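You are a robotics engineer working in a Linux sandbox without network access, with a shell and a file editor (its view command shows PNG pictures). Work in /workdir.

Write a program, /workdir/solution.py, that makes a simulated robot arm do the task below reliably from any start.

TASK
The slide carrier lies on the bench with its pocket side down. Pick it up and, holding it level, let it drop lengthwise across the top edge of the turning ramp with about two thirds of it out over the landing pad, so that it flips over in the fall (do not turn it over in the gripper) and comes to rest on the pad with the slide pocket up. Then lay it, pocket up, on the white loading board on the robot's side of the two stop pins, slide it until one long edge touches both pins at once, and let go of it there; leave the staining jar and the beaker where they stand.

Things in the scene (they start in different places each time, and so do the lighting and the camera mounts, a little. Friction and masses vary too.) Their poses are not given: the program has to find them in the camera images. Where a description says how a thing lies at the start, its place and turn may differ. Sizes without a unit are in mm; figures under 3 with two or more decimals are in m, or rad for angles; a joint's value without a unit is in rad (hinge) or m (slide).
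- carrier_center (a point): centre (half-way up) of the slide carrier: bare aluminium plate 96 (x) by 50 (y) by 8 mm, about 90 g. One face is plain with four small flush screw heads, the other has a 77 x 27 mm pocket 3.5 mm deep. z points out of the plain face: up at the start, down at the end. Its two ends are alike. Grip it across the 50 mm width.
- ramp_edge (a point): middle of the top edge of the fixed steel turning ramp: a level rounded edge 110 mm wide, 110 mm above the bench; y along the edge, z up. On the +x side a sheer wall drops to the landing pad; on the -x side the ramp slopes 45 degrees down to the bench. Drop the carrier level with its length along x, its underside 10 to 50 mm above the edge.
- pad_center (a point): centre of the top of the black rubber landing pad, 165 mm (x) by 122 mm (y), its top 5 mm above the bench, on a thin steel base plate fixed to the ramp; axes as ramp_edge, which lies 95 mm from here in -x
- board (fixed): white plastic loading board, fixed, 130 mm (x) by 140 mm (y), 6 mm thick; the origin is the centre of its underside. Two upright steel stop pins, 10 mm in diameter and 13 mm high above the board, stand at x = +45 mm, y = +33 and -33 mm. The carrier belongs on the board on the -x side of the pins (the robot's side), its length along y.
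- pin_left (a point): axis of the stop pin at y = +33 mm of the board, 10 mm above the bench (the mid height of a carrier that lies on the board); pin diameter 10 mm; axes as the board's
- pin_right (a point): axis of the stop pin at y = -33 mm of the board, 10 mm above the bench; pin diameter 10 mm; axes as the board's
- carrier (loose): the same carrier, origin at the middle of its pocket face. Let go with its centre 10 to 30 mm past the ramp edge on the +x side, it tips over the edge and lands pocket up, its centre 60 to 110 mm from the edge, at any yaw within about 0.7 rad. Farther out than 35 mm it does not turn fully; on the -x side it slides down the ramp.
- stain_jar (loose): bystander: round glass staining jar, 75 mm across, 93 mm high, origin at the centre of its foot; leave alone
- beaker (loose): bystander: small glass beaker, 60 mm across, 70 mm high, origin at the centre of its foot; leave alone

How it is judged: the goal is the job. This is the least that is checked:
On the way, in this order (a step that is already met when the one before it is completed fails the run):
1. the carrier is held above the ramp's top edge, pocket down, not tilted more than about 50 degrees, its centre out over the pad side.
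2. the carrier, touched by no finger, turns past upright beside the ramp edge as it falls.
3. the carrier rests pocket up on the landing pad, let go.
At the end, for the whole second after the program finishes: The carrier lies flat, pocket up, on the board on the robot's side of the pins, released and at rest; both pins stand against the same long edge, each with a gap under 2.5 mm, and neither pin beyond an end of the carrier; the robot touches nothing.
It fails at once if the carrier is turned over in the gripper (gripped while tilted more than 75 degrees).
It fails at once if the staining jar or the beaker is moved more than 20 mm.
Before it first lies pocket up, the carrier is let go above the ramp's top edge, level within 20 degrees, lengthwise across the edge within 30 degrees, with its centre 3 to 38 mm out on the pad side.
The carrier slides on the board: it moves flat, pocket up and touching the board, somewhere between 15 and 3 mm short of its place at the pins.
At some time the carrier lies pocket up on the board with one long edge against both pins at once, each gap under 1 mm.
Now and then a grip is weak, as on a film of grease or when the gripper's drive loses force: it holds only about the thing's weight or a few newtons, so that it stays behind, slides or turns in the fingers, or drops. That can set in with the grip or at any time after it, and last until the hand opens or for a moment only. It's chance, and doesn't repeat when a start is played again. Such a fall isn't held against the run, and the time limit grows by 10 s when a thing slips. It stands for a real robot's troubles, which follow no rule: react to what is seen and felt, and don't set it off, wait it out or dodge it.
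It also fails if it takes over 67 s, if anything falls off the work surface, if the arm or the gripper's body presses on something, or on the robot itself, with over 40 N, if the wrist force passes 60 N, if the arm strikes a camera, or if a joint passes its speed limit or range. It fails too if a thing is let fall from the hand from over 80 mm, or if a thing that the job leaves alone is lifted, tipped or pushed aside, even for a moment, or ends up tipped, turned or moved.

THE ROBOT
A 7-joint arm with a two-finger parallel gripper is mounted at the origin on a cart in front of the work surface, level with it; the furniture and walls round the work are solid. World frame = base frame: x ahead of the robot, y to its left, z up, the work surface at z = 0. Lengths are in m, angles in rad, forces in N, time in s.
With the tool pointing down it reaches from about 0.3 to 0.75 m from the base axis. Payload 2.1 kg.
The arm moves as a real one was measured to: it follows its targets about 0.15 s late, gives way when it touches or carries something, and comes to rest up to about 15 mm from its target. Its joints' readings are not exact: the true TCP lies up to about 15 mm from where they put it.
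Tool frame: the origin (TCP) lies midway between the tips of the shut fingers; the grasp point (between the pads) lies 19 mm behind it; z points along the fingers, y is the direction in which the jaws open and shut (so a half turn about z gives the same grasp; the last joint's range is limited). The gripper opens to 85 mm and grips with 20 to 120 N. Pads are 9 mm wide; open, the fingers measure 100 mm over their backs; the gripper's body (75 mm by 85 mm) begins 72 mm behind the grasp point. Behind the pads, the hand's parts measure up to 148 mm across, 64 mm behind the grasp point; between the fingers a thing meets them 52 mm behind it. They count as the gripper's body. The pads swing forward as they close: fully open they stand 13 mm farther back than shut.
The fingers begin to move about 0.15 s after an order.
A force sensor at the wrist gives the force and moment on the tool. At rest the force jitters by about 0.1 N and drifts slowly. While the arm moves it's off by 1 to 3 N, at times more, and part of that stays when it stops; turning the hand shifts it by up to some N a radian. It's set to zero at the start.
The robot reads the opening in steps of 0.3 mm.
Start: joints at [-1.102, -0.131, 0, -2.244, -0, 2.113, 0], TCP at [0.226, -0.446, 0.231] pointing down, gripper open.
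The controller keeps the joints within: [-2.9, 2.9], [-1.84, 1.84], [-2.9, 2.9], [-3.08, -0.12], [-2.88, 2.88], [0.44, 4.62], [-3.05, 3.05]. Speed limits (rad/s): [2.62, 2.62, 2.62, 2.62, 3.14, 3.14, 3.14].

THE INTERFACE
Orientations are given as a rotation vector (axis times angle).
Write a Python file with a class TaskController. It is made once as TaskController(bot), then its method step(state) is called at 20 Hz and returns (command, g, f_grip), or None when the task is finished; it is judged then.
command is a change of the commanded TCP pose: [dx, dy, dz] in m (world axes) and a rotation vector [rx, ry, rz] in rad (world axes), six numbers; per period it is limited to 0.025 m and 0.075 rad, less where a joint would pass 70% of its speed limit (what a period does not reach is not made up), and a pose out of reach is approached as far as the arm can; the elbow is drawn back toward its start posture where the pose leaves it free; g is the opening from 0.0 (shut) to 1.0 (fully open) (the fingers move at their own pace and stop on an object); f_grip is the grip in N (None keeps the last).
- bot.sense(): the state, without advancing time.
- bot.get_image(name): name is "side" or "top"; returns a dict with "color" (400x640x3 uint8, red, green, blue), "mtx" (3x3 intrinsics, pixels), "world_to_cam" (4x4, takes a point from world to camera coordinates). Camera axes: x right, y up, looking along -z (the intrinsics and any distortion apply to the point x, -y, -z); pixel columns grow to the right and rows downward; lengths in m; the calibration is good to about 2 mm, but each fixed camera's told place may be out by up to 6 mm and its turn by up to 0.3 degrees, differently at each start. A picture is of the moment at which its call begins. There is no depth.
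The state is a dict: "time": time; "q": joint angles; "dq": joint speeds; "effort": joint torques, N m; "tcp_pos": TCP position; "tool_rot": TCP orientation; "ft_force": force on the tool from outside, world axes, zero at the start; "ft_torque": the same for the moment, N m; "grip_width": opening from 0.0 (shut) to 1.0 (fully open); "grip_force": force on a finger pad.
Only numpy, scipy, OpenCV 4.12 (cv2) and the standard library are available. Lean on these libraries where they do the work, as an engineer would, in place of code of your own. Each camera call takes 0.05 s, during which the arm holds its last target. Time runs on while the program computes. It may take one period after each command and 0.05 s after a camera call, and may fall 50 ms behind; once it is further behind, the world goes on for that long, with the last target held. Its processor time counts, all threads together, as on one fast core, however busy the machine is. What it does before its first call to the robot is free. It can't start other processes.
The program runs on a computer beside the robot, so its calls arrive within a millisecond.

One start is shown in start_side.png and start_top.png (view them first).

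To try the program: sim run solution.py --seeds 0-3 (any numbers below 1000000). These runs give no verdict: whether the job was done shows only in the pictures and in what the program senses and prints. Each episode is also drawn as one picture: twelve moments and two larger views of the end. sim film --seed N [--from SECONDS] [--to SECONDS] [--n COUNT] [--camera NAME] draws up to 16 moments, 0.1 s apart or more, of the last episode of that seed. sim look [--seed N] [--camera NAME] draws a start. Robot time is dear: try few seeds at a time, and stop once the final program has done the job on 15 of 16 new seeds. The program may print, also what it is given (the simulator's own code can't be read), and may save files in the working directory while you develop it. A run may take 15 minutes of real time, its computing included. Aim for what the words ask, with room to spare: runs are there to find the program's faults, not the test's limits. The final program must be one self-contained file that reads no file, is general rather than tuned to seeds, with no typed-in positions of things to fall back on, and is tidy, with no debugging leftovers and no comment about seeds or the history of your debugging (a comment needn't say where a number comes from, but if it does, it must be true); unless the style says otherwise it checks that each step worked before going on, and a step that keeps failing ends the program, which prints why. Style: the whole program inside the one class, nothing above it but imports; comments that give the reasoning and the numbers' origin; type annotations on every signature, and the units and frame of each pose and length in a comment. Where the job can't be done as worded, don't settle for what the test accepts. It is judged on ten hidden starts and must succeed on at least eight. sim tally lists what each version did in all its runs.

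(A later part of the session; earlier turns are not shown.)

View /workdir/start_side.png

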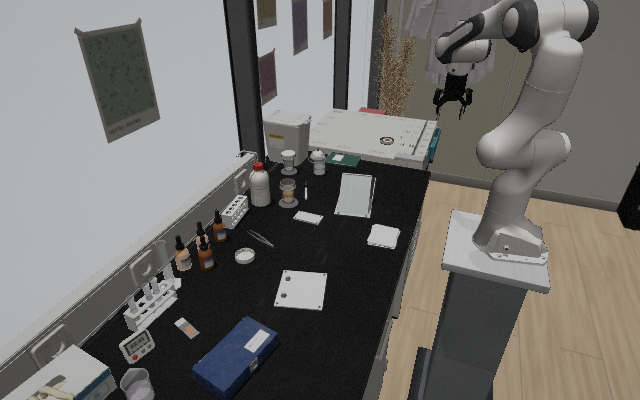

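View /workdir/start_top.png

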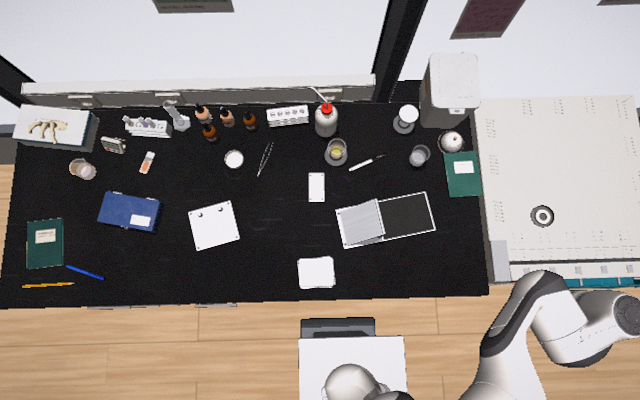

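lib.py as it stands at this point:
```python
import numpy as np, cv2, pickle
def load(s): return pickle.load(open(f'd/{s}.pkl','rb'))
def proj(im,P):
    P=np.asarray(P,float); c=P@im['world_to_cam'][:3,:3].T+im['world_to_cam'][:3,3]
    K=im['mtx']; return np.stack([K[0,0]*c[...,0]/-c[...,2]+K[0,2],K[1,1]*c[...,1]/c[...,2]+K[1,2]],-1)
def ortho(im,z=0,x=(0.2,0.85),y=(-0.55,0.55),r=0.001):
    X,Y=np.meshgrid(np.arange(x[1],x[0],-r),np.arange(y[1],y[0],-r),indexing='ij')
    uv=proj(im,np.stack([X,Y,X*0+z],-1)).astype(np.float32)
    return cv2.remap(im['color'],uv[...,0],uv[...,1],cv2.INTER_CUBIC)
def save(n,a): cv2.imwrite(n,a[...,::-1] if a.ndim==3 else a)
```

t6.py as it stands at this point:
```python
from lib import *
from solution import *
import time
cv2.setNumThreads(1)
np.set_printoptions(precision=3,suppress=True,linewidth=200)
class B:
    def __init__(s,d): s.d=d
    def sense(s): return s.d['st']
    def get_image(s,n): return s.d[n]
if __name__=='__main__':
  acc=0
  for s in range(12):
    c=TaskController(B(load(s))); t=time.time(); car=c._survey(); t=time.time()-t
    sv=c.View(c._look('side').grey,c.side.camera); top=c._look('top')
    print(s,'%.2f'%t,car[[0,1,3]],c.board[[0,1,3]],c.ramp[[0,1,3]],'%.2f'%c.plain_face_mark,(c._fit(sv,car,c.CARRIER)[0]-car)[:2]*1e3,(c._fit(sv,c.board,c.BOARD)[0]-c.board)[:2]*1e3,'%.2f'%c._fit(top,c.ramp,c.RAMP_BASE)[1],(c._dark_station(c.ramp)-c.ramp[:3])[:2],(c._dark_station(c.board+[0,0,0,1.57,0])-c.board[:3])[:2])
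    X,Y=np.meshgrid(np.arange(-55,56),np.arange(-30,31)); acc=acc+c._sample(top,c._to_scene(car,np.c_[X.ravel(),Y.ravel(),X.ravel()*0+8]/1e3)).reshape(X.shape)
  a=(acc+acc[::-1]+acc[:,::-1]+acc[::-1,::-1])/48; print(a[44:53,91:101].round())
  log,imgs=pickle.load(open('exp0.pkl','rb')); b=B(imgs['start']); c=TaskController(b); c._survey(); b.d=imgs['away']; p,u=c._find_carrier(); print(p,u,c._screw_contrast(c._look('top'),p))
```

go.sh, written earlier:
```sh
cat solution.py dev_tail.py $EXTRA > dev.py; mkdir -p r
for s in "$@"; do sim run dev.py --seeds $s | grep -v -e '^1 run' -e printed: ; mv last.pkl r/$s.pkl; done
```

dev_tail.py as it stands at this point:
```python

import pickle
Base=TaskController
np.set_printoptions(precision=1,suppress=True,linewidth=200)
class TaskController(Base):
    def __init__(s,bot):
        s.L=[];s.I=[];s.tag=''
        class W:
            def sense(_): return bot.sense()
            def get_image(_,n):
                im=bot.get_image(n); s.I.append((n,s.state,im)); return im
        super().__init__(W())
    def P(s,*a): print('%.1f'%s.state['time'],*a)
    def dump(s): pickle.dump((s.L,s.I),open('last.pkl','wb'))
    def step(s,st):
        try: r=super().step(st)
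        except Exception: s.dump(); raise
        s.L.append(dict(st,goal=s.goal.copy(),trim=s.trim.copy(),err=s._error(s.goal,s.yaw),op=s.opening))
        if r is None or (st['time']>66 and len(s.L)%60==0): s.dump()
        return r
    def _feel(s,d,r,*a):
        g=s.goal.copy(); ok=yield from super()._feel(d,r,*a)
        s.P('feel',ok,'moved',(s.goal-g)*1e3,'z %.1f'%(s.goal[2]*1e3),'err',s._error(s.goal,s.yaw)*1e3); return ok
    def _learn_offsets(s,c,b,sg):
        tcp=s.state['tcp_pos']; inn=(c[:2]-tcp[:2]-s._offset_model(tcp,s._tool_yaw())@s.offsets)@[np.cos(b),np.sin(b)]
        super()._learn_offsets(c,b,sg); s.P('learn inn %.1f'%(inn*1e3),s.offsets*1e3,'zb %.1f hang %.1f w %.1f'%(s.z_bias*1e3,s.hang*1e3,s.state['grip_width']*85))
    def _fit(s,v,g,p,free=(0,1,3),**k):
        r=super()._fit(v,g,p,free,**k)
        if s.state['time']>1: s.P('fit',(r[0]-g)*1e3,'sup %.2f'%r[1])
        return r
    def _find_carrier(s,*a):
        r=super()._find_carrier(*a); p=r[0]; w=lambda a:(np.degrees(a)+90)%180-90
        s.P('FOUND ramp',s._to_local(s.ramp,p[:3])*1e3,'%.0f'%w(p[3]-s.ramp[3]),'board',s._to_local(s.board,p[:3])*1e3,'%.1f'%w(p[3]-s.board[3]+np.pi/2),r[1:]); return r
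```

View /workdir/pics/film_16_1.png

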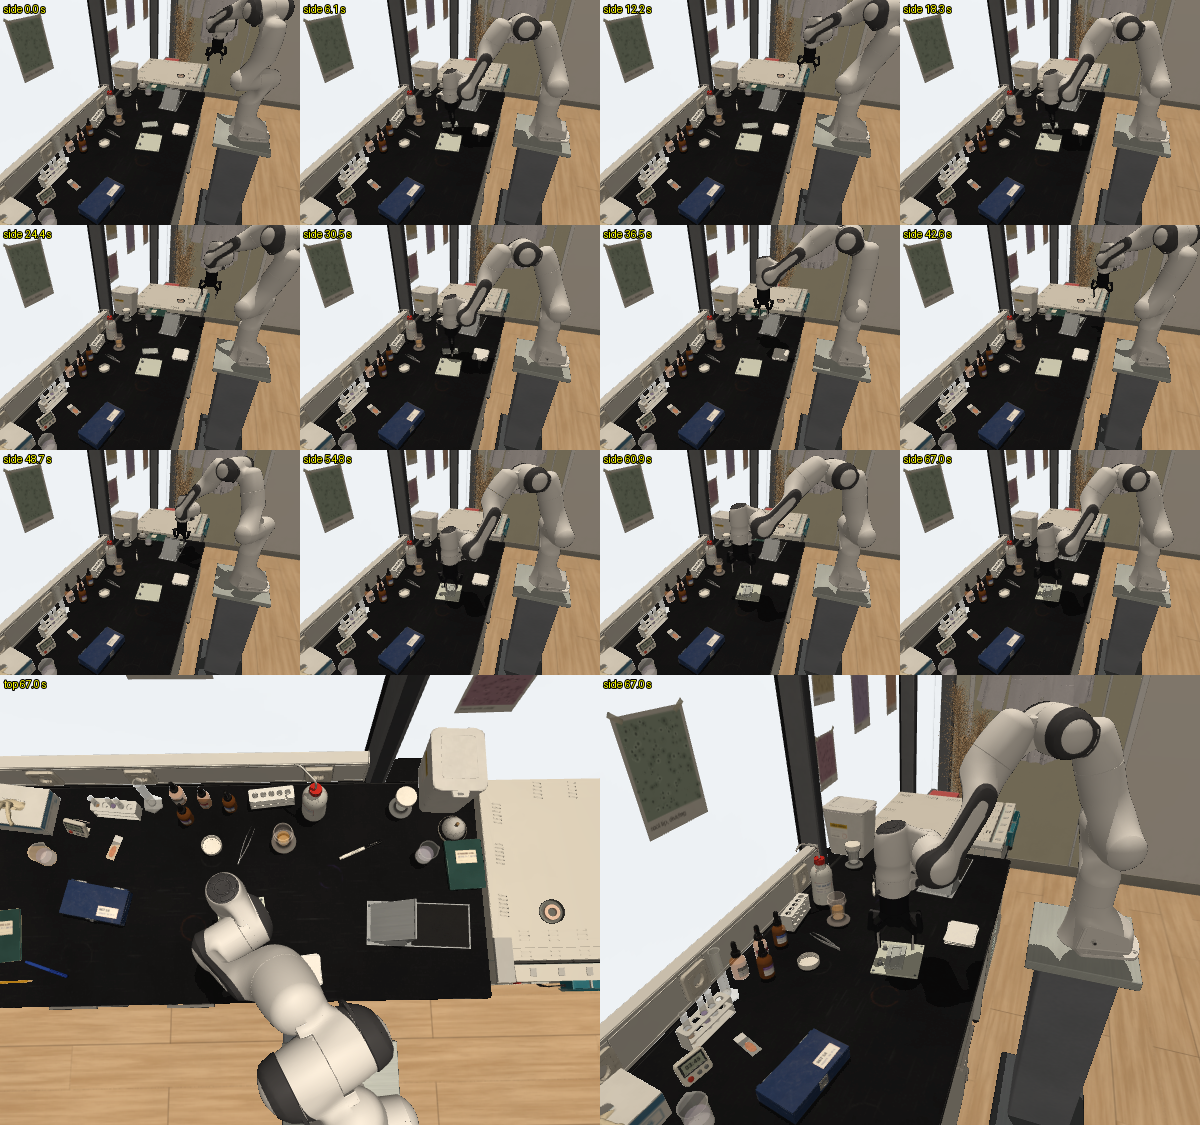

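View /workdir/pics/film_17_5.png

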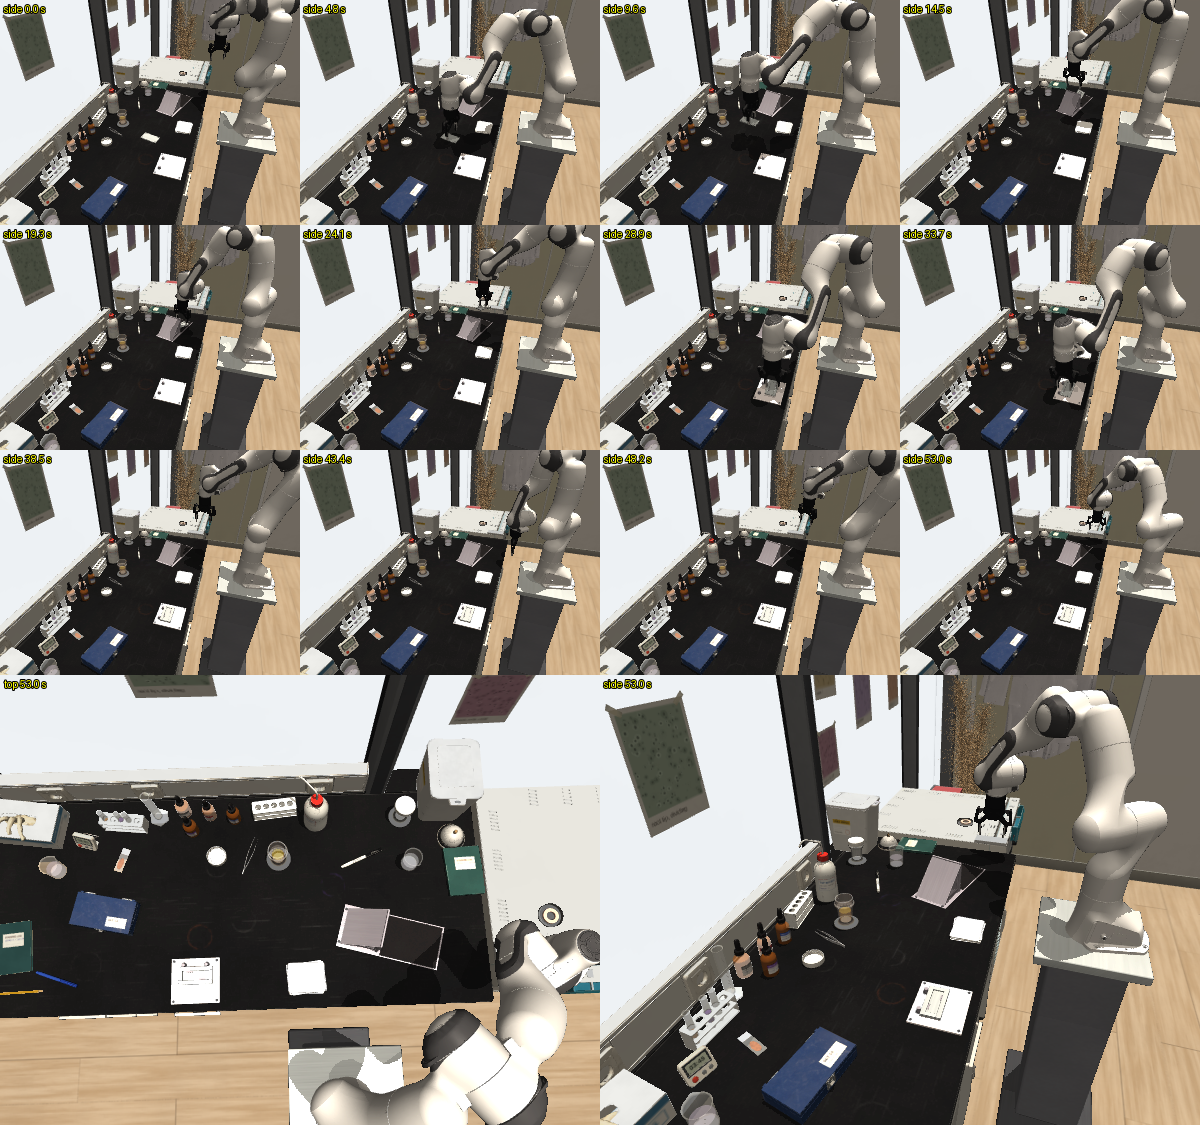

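```bash
cd /workdir; sed -i "s/if r is None or (st\['time'\]>66 and len(s.L)%60==0): s.dump()/if r is None or (st['time']>62 and len(s.L)%40==0): s.dump()/" dev_tail.py
cat > x1.py <<'E'
    def _wait(s,d):
        yield from super()._wait(d)
        if s.opening==0 or s.opening<.08: s.bot.get_image('side')
    def _load_board(s):
        try: yield from super()._load_board()
        except s.Setback as e: print(e)
        yield from s._stand_back(); s._look('top'); s._look('side'); raise s.Failure('dev')
E
EXTRA=x1.py bash go.sh 1 5
cat > show.py <<'E'
from lib import *
import sys
np.set_printoptions(precision=1,suppress=True,linewidth=200)
L,I=pickle.load(open(f'r/{sys.argv[1]}.pkl','rb')); a,b,k=float(sys.argv[2]),float(sys.argv[3]),int(sys.argv[4])
for l in [l for l in L if a<=l['time']<=b][::k]: print('%.2f'%l['time'],l['tcp_pos']*1e3,'err',l['err']*1e3,'F',l['ft_force'],'T',l['ft_torque']*100,'%.0f %.1f %.0f'%(l['op']*1e3,l['grip_width']*85,l['grip_force']))
E
cat > crops.py <<'E'
from lib import *
import sys
from t6 import B,TaskController
o=[]
for s in sys.argv[1:]:
    L,I=pickle.load(open(f'r/{s}.pkl','rb')); last=None
    c=TaskController(B(dict(st=I[0][1],top=I[0][2],side=[i for i in I if i[0]=='side'][0][2]))); c._survey()
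    for n,st,im in I:
        if (n,st['time'])==last or st['time']<1: continue
        last=(n,st['time']); end=st['time']==I[-1][1]['time']
        if n=='top' and not end: continue
        u,v=proj(im,c.board[:3] if end else st['tcp_pos']).astype(int)
        a=cv2.resize(im['color'][v-30:v+30,u-30:u+30],None,fx=6,fy=6,interpolation=cv2.INTER_NEAREST)
        cv2.putText(a,'%s %.1f'%(s,st['time']),(5,20),0,.6,(255,0,0),2); o.append(a)
while len(o)%5:o.append(o[0]*0)
save('o.png',np.vstack([np.hstack(o[i:i+5]) for i in range(0,len(o),5)]))
E
python3 crops.py 1 5; python3 show.py 1 6 8.6 1; python3 show.py 5 29.8 35.5 3
```

View /workdir/o.png

```text
seed 1: stopped at 67.00 s: out of time (67.0 s, 0.44 s of it while the program computed)
  peaks (forces smoothed over 0.04 s; joint_speed as a share of its limit): {'wrist_N': 9.93, 'joint_speed': 0.52}
    6.3 feel True moved [  0.    0.  -14.6] z -6.7 err [-0.1 -0.4  0.  -0.  -0.1  1.6]
    12.5 fit [ -0.6   0.9   0.  -38.9   0. ] sup 1.00
    12.5 FOUND ramp [-332.3   37.5    0. ] -63 board [  20.5 -148.6    0. ] -74.3 (False,)
    Retrying at 12.5 s: the fingers did not close on the carrier's width
    18.1 feel True moved [ 0.   0.  -6.9] z 1.0 err [-0.8  0.8  0.   6.3  2.3  0.9]
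    24.3 fit [ -0.9  -1.5   0.  -55.1   0. ] sup 1.00
    24.3 FOUND ramp [-335.9   37.     0. ] -64 board [  20.7 -145.     0. ] -75.2 (False,)
    Retrying at 24.3 s: the fingers did not close on the carrier's width
    30.2 feel True moved [  0.    0.  -14.7] z -6.8 err [-0.3  0.4  0.   2.5  0.8  6.1]
    32.2 learn inn 3.5 [0.1 0.  0.1 0.  3.3] zb 7.3 hang 6.2 w 45.8
    35.9 fit [ -3.9   9.2   0.  307.9  13.5] sup 0.59
    35.9 learn inn -1.1 [-0.3 -0.1 -0.3 -0.1  4.1] zb 7.3 hang 6.2 w 45.8
    35.9 learn inn -10.7 [-1.7  4.8 -1.6  3.9  4. ] zb 7.3 hang 6.2 w 45.8
    42.0 fit [ 0.1 -1.2  0.   8.   0. ] sup 0.96
    42.0 FOUND ramp [102.2 -70.5   0. ] -34 board [-169.8 -554.     0. ] -45.6 (True,)
    46.1 feel True moved [ 0.   0.  -5.2] z -2.0 err [-0.7 -1.1  0.  -3.2  2.   0.8]
    51.0 fit [-1.3 -1.8  0.   8.2  0. ] sup 0.96
    51.0 FOUND ramp [ 80.  -94.2   0. ] -47 board [-188.6 -527.6    0. ] -58.6 (True,)
    Retrying at 51.0 s: the fingers did not close on the carrier's width
    54.9 feel True moved [0.  0.  0.3] z 3.5 err [-0.8  1.1  0.   4.1  1.1 -0.2]
    59.8 fit [ -0.   -0.6   0.  -34.1   0. ] sup 0.96
    59.8 FOUND ramp [  76.3 -102.1    0. ] -50 board [-195.7 -522.4    0. ] -61.0 (True,)
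    Retrying at 59.8 s: the fingers did not close on the carrier's width
    64.2 feel True moved [  0.    0.  -10.3] z -7.1 err [ 0.2  0.1  0.   1.5 -0.8 -1.7]
    66.2 learn inn -9.5 [-1.7  4.8 -1.7  4.  -9.4] zb 7.0 hang 6.4 w 46.1
seed 1 drawn, picture: /workdir/pics/film_18_1.png
seed 5: ran (39.86 s, 0.61 s of it while the program computed)
  peaks (forces smoothed over 0.04 s; joint_speed as a share of its limit): {'wrist_N': 13.23, 'joint_speed': 0.32}
    7.0 feel True moved [  0.    0.  -15.2] z -7.3 err [ 0.2 -0.   0.  -1.1 -0.2 -5. ]
    9.0 learn inn 2.5 [ 0.1 -0.   0.1 -0.   2.4] zb 6.8 hang 5.7 w 45.8
    12.4 fit [-12.2  -7.8   0.  122.6  81.7] sup 0.81
    12.4 learn inn -13.6 [-4.8 -0.5 -4.4 -0.4 11.6] zb 6.8 hang 5.7 w 45.8
    12.4 learn inn -1.3 [-4.8  0.3 -4.6 -0.1 11.6] zb 6.8 hang 5.7 w 45.8
    16.9 fit [ -2.3   0.8   0.  -55.5   0. ] sup 1.00
    16.9 FOUND ramp [ 91.5 -19.9   5. ] -19 board [  68.3 -623.2    5. ] -34.9 (True,)
    21.3 feel True moved [ 0.   0.  -9.9] z -2.2 err [-0.5 -0.5  0.   0.   0.1  0.4]
    23.3 learn inn -0.7 [-4.8  0.3 -4.6 -0.1 -0.7] zb 6.9 hang 6.5 w 45.5
    27.0 fit [-1.3 -2.7  0.   9.4  4.4] sup 0.78
    27.0 learn inn -1.8 [-5.  -0.4 -4.5  1.9  0.6] zb 6.9 hang 6.5 w 45.5
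    27.0 learn inn 2.1 [-3.8 -0.7 -5.8  2.   1. ] zb 6.9 hang 6.5 w 45.5
    30.8 feel True moved [  0.    0.  -14.5] z 13.1 err [-0.3 -0.4  0.  -2.7  1.2  2.7]
    34.0 feel True moved [30.7  0.2  0. ] z 13.1 err [ 0.  -5.2 -1.7  1.6 -5.1 -0.1]
    Giving up: dev
seed 5 drawn, picture: /workdir/pics/film_19_5.png
6.04 [532.5 117.1  -5.4] err [ 0.2 -0.3 -2.8 -1.6 -0.4 -0.9] F [0.6 3.3 0.4] T [3.7 3.  5.8] 85 84.9 0
6.09 [532.6 117.1  -6.1] err [ 0.1 -0.3 -2.7 -1.4 -0.4 -1. ] F [0.7 4.  0.2] T [3.7 3.7 5.8] 85 84.9 0
6.14 [532.7 117.1  -6.6] err [-0.  -0.3 -2.3 -1.2 -0.2 -1. ] F [-3.7  3.9  8.9] T [-29.9 114.8 -10.5] 85 84.9 5
6.19 [532.8 117.1  -6.6] err [-0.1 -0.3 -2.2 -0.8 -0.2 -0.3] F [-3.3  4.1  6.8] T [-13.1 107.2  -8.1] 85 84.9 3
6.24 [532.8 117.1  -6.7] err [-0.1 -0.3 -2.2 -0.5 -0.2  0.3] F [-3.5  3.6  7.3] T [-26.  105.8  -9.1] 85 84.9 3
6.29 [532.8 117.2  -6.7] err [-0.1 -0.4 -2.2 -0.2 -0.1  0.9] F [-3.5  3.3  7.9] T [-39.3 108.7 -10.4] 85 84.9 4
6.34 [532.8 117.2  -6.7] err [-0.1 -0.4  0.3 -0.  -0.1  1.6] F [-4.1  3.3  8.7] T [-47.9 112.3 -10.9] 85 84.9 4
6.39 [532.9 117.2  -6.7] err [-0.2 -0.4  1.3  0.2 -0.1  2.3] F [-4.   3.3  9.1] T [-48.6 114.7 -11.7] 85 84.9 5
6.44 [532.9 117.2  -6.7] err [-0.2 -0.5  2.9  0.2  0.   3.1] F [-4.1  3.2  8.7] T [-48.9 124.6 -12.7] 85 84.9 4
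6.49 [533.  117.2  -6.7] err [-0.3 -0.5  4.7  0.2  0.   4.1] F [-4.6  3.   8.2] T [-48.5 134.5 -14.3] 85 84.9 4
6.54 [533.1 117.3  -6.6] err [-0.4 -0.5  6.7 -0.1 -0.   5.2] F [-4.8  3.1  8.1] T [-48.2 139.1 -15. ] 85 84.9 4
6.59 [533.1 117.3  -6.6] err [-0.4 -0.5  8.5 -0.3  0.   5.6] F [-4.2  3.1  6.6] T [-42.  131.1 -12.7] 85 84.9 3
6.64 [533.2 117.3  -6.5] err [-0.5 -0.5  9.9 -0.8  0.1  5.7] F [-4.2  3.   5.2] T [-37.  128.9 -12.5] 85 84.9 3
6.69 [533.3 117.3  -6.4] err [-0.6 -0.6 10.8 -1.4  0.2  4.9] F [-1.3  3.   1.3] T [-7.1 36.5  1.7] 85 84.9 1
6.74 [534.3 117.4  -5.8] err [-1.6 -0.7 10.6 -2.1  1.7  2. ] F [0.2 2.8 0.5] T [1.7 8.  6.3] 85 84.9 0
6.79 [536.  117.7  -4.8] err [-3.3 -1.   9.6 -3.2  4.3 -0.5] F [ 0.1  3.7 -0.7] T [2.1 4.7 5.7] 85 84.9 0
6.84 [537.7 118.   -3.8] err [-5.  -1.2  8.6 -4.2  6.9 -2.2] F [ 0.6  4.3 -1.1] T [3.  2.8 5.5] 85 84.9 0
6.89 [539.  118.2  -2.9] err [-6.2 -1.4  7.7 -4.9  9.2 -3.4] F [ 1.   3.2 -0.2] T [2.7 2.  5.4] 85 84.9 0
6.94 [539.7 118.3  -2.1] err [-7.  -1.6  6.8 -5.4 10.8 -4.3] F [0.7 4.1 0.2] T [3.  1.8 6. ] 85 84.9 0
6.99 [540.1 118.5  -1.2] err [-7.4 -1.7  6.  -5.6 12.3 -4.8] F [ 0.6  3.7 -0.1] T [1.9 5.4 5.8] 85 84.9 0
7.04 [540.6 118.6  -0.4] err [-7.9 -1.9  5.2 -5.8 13.7 -4.9] F [ 0.8  3.9 -0.2] T [1.7 7.1 6. ] 85 84.9 0
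7.09 [541.1 118.9   0.5] err [-8.4 -2.1  4.2 -5.9 15.4 -4.9] F [ 0.5  3.7 -0.1] T [2.3 5.7 5.4] 85 84.9 0
7.14 [541.6 119.1   1.4] err [-8.9 -2.3  3.3 -6.  16.9 -4.5] F [0.6 4.2 0.2] T [3.  4.7 5.8] 85 84.9 0
7.19 [541.6 119.1   2.2] err [-8.9 -2.3  2.6 -5.8 17.9 -4.1] F [ 0.2  4.  -0. ] T [3.3 3.8 5.5] 85 84.9 0
7.24 [541.1 119.    2.7] err [-8.4 -2.3  2.  -5.4 17.6 -3.7] F [ 0.6  3.3 -0.3] T [3.3 4.1 6.4] 85 84.9 0
7.29 [540.1 118.8   3.2] err [-7.4 -2.   1.6 -4.6 16.1 -3.2] F [ 0.6  2.8 -0.1] T [2.8 5.2 6. ] 85 84.9 0
7.34 [538.8 118.4   3.6] err [-6.1 -1.6  1.2 -3.6 14.  -2.7] F [-0.1  3.6  0.1] T [3.7 5.8 6. ] 85 84.9 0
7.39 [537.5 118.    3.9] err [-4.8 -1.2  0.8 -2.7 11.6 -2. ] F [ 0.2  3.  -0.1] T [2.3 5.9 5.8] 85 84.9 0
7.44 [536.1 117.6   4.3] err [-3.4 -0.8  0.5 -1.7  9.1 -1.4] F [0.4 3.9 0.7] T [3.1 6.2 6.1] 85 84.9 0
7.49 [535.  117.2   4.6] err [-2.2 -0.4  0.2 -0.8  6.9 -0.8] F [0.6 3.4 0.5] T [3.1 5.  5.6] 85 84.9 0
7.54 [534.  116.8   4.9] err [-1.3 -0.1 -0.1 -0.1  5.  -0.3] F [-0.   3.5  0.3] T [3.  5.6 6. ] 85 84.9 0
7.59 [533.2 116.6   5.2] err [-0.5  0.1 -0.4  0.5  3.4  0.1] F [ 0.2  3.6 -0.1] T [2.8 5.1 6.2] 85 84.9 0
7.64 [532.6 116.5   5.3] err [ 0.1  0.3 -0.6  0.9  2.1  0.4] F [0.2 3.5 0.1] T [2.6 5.  6. ] 0 84.9 0
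7.69 [532.1 116.4   5.5] err [ 0.6  0.4 -0.7  1.1  1.1  0.7] F [ 0.5  3.3 -0. ] T [3.6 4.5 5.4] 0 84.9 0
7.74 [531.9 116.3   5.5] err [ 0.8  0.5 -0.7  1.2  0.3  0.8] F [0.7 3.5 0.6] T [3.  4.5 5.6] 0 84.9 0
7.79 [531.7 116.3   5.5] err [ 1.   0.5 -0.7  1.3 -0.   0.9] F [0.6 3.4 0.3] T [2.9 3.8 6.3] 0 84.9 0
7.84 [531.7 116.3   5.4] err [ 1.   0.5 -0.7  1.3 -0.3  0.9] F [ 0.7  3.9 -0. ] T [4.  2.7 5.2] 0 79.0 0
7.89 [531.8 116.1   5.6] err [ 0.9  0.6 -0.8  1.5 -0.   1.1] F [ 0.1  0.6 16.2] T [-179.6  -13.7    2.3] 0 71.8 10
7.94 [533.6 115.    8.4] err [-0.9  1.7 -3.6  2.1  4.6  2.3] F [1.8 2.9 2.2] T [-1.8 -7.1  5.4] 0 64.3 0
7.99 [533.5 114.5   9.8] err [-0.8  2.2 -5.   2.5  4.5  2.2] F [0.1 2.4 8.4] T [-60.7  -3.1   5.2] 0 56.8 4
8.04 [534.3 114.1  11.2] err [-1.6  2.6 -6.5  2.7  6.8  2.3] F [0.7 2.7 3.6] T [-30.  -10.8   5. ] 0 49.3 2
8.09 [534.9 114.   12.3] err [-2.2  2.8 -7.5  3.   8.5  2.2] F [1.  2.4 6.6] T [-48.6 -14.6   5.4] 0 41.8 3
8.14 [535.3 113.9  13.1] err [-2.6  2.9 -8.4  3.2  9.8  2.1] F [1.3 2.1 7.7] T [-54.1 -14.5   5.2] 0 34.3 4
8.19 [535.6 113.9  13.7] err [-2.9  2.9 -8.9  3.5 10.9  1.9] F [1.2 2.7 7.1] T [-49.2 -15.5   5.8] 0 26.8 4
8.24 [535.8 113.8  14.1] err [-3.1  2.9 -9.3  3.7 11.5  1.7] F [1.1 2.3 7.3] T [-46.9 -16.2   5.2] 0 19.5 4
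8.29 [535.9 113.9  14.2] err [-3.2  2.9 -9.4  3.9 11.8  1.6] F [1.1 2.4 7.6] T [-45.  -16.6   5.4] 0 12.0 4
8.34 [535.8 113.9  14.1] err [-3.1  2.8 -9.4  3.8 11.7  1.6] F [1.6 2.2 5.7] T [-31.4 -17.1   5.3] 85 4.6 3
8.44 [535.4 114.2  13.9] err [-2.7  2.6 -9.2  3.6 11.   1.6] F [1.  2.4 7. ] T [-40.4 -11.4   5.5] 85 0.0 3
8.49 [535.4 114.2  13.9] err [-2.7  2.6 -9.2  3.6 10.9  1.6] F [1.3 2.4 7.5] T [-39.4 -11.8   5. ] 85 0.0 4
8.54 [535.4 114.2  13.9] err [-2.7  2.5 -9.2  3.5 10.9  1.6] F [1.  2.3 7.8] T [-40.6 -11.3   5.5] 85 0.0 4
8.59 [535.2 114.7  14.1] err [-2.5  2.  -9.3  2.6 10.5  1.9] F [-0.4  5.7  7.6] T [64.3 35.3  5.3] 85 5.9 4
29.81 [348.5 423.3  21.1] err [-1.6  1.2 -4.8 10.5  6.4 -0.8] F [ 0.1  0.2 -1.2] T [  5.6 -10.2  -1.7] 0 45.5 64
29.96 [348.3 423.2  19. ] err [-1.3  1.3 -4.8  8.5  7.3  0.3] F [ 1.5  0.2 -1. ] T [  4.  -12.2  -2.1] 0 45.5 64
30.11 [347.6 423.7  17. ] err [-0.6  0.8 -4.9  4.9  5.5  5.8] F [ 0.8  0.7 -0.6] T [  5.  -12.   -1.7] 0 45.5 64
30.26 [347.  424.3  15. ] err [-0.   0.2 -5.   1.7  2.9  9.1] F [ 1.2  0.2 -0.4] T [  4.5 -11.9  -1.9] 0 45.5 64
30.41 [346.8 424.5  13.1] err [ 0.1 -0.  -4.5 -0.6  0.8  7.7] F [-0.2 -0.4  3.3] T [-11.7   4.7  -3.3] 0 45.5 64
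30.56 [347.1 424.9  13.1] err [-0.2 -0.3 -5.9 -2.4  0.8  5. ] F [ 0.9 -0.2  2.4] T [-9.7 -6.  -2.8] 0 45.5 64
30.71 [347.2 425.   13.1] err [-0.2 -0.4 -5.8 -2.6  1.1  3. ] F [ 0.5 -1.   5.2] T [-27.6   6.   -3. ] 0 45.5 64
30.86 [347.3 425.1  13.1] err [-0.3 -0.6  0.  -3.2  1.2  2.2] F [ 0.1 -1.4  6.6] T [-37.1  10.6  -1.9] 56 45.5 64
31.01 [347.3 425.4  13.2] err [-0.3 -0.9 -0.1 -4.1  0.5  1.8] F [ 1.2 -0.   0.2] T [  4.9 -14.3  -2.6] 56 55.7 0
31.16 [347.1 425.5  13.1] err [-0.1 -1.  -0.  -4.2  0.   1.5] F [0.9 0.1 0.2] T [  3.  -11.7  -1.9] 56 56.0 0
31.31 [347.  425.4  12.9] err [-0.  -0.9  0.1 -4.  -0.2  1.4] F [1.3 0.1 0. ] T [  2.7 -12.   -2.1] 56 56.0 0
31.51 [347.  425.4  12.8] err [ 2.1 -0.8  0.2 -3.7 -0.3  1.4] F [ 0.8  0.  -0.1] T [  3.4 -11.5  -2.5] 56 56.0 0
31.66 [347.9 424.9  12.9] err [ 3.3 -0.3  0.2 -3.4  0.4  1.2] F [ 0.9 -0.4 -0.8] T [ 2.9 -9.4 -2.6] 56 56.0 0
31.81 [350.3 424.7  13.7] err [ 3.  -0.2 -0.7 -4.5  2.8  0.9] F [ 0.8  0.  -0.3] T [  1.5 -11.   -2. ] 56 56.0 0
31.96 [352.4 424.9  14.5] err [ 3.  -0.3 -1.5 -5.9  4.7  0.6] F [ 1.3  0.  -0.4] T [ 2.3 -6.4 -1.5] 56 56.0 0
32.11 [354.3 424.9  15.3] err [ 3.1 -0.3 -2.2 -7.3  6.4  0.2] F [ 0.3  0.2 -0.5] T [ 1.3 -6.1 -2.2] 56 56.0 0
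32.26 [356.9 425.2  15.6] err [ 2.6 -0.6 -2.6 -8.7  7.9  0.1] F [1.  0.2 0. ] T [  1.4 -10.3  -1.5] 56 56.0 0
32.41 [359.5 426.2  15.4] err [  2.1  -1.6  -2.4 -10.8   8.6   0. ] F [-0.  -0.6  2.7] T [-12.   27.4  -1.3] 56 56.0 2
32.56 [362.2 427.6  15.5] err [  1.6  -3.   -2.4 -13.    9.5  -0. ] F [-0.2 -0.1  3.5] T [-8.4 25.5 -1.4] 56 56.0 2
32.71 [364.3 428.2  15.4] err [  1.6  -3.6  -2.3 -10.7   7.3   0.2] F [-0.5 -0.2  4.1] T [-7.  39.1 -2. ] 56 56.0 2
32.86 [366.2 428.6  15.2] err [ 1.8 -3.9 -2.2 -6.   3.4  0.3] F [ 0.1 -0.6  4.5] T [-7.9 46.6 -2.2] 56 56.0 3
33.01 [368.1 428.9  15.1] err [ 1.9 -4.2 -2.  -2.1  0.3  0.4] F [-0.5 -0.1  6.3] T [-6.4 56.4 -1.6] 56 56.0 3
33.16 [370.  429.2  15. ] err [ 2.1 -4.5 -1.9  0.  -1.4  0.3] F [-0.6 -0.1  7. ] T [-6.7 65.6 -3.6] 56 56.0 4
33.31 [371.9 429.4  14.9] err [ 2.4 -4.7 -1.9  0.6 -1.9  0.4] F [-0.7 -0.2  8.1] T [-5.5 73.6 -2.8] 56 56.0 4
33.46 [373.7 429.6  14.9] err [ 2.6 -4.9 -1.9  0.3 -1.7  0.3] F [-1.6 -0.5  9.1] T [-6.5 83.8 -2.5] 56 56.0 4
33.61 [375.6 429.8  14.9] err [ 2.9 -5.1 -1.9 -0.3 -1.2  0.3] F [-1.2 -0.2  9.7] T [-6.2 91.8 -2.9] 56 56.0 5
33.76 [377.4 430.   14.9] err [ 3.1 -5.3 -1.8 -0.6 -0.8  0.3] F [-2.2 -0.6 10.9] T [ -8.8 129.3  -3.1] 56 56.0 5
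33.91 [377.6 429.9  14.8] err [ 3.  -5.2 -1.7  0.9 -3.8  0.1] F [-2.9 -0.7 11.6] T [-12.7 145.7  -2.7] 56 56.0 6
34.06 [377.6 429.9  14.7] err [-1.4 -5.2 -1.7  1.8 -5.4 -0.2] F [-2.7 -0.3 12. ] T [-12.7 145.2  -2.4] 56 56.0 6
34.21 [377.3 430.   14.7] err [-1.7 -5.3 -1.6  2.4 -5.1 -1. ] F [-0.9 -1.6 12.4] T [-49.   90.2   2.2] 85 56.0 6
34.36 [377.2 429.5  13.8] err [-1.6 -4.8 -0.8  4.5 -5.1 -1.2] F [0.1 0.1 1.4] T [ 4.3 -9.1 -2.5] 85 61.8 0
34.51 [374.1 425.2   4.5] err [  1.5  -0.5   8.6  17.1 -15.5  -0.7] F [0.9 0.3 0.2] T [  2.6 -13.   -1.7] 85 83.8 0
34.66 [374. 425.   2.] err [  1.7  -0.4  11.1  19.7 -17.4  -0.8] F [ 1.   0.2 -0.3] T [  5.6 -13.8  -1.2] 85 84.9 0
34.81 [375.1 426.4   3.1] err [  0.5  -1.7  13.4  17.6 -15.1  -1.1] F [ 1.3 -0.1 -0.2] T [  7.1 -14.3  -1.8] 85 84.9 0
34.96 [375.6 426.9   3.5] err [ -0.   -2.2  29.9  16.9 -14.   -1.1] F [ 0.8  0.2 -0.4] T [  1.9 -11.6  -1.7] 85 84.9 0
35.11 [379.9 431.7   9.3] err [-4.3 -7.  51.7  7.6 -5.4 -1.2] F [ 1.1  1.2 -1.7] T [  4.9 -14.9  -1.9] 85 84.9 0
35.26 [384.4 435.7  30.8] err [ -8.7 -11.   62.5   1.6   2.8  -1.1] F [ 1.8 -1.3 -0.6] T [  3.1 -11.9  -2.3] 85 84.9 0
35.41 [386.3 436.7  66.6] err [-10.7 -12.   56.7   1.7   8.   -1.3] F [2.1 2.2 1.2] T [  4.3 -12.4  -2.3] 85 84.9 0
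```

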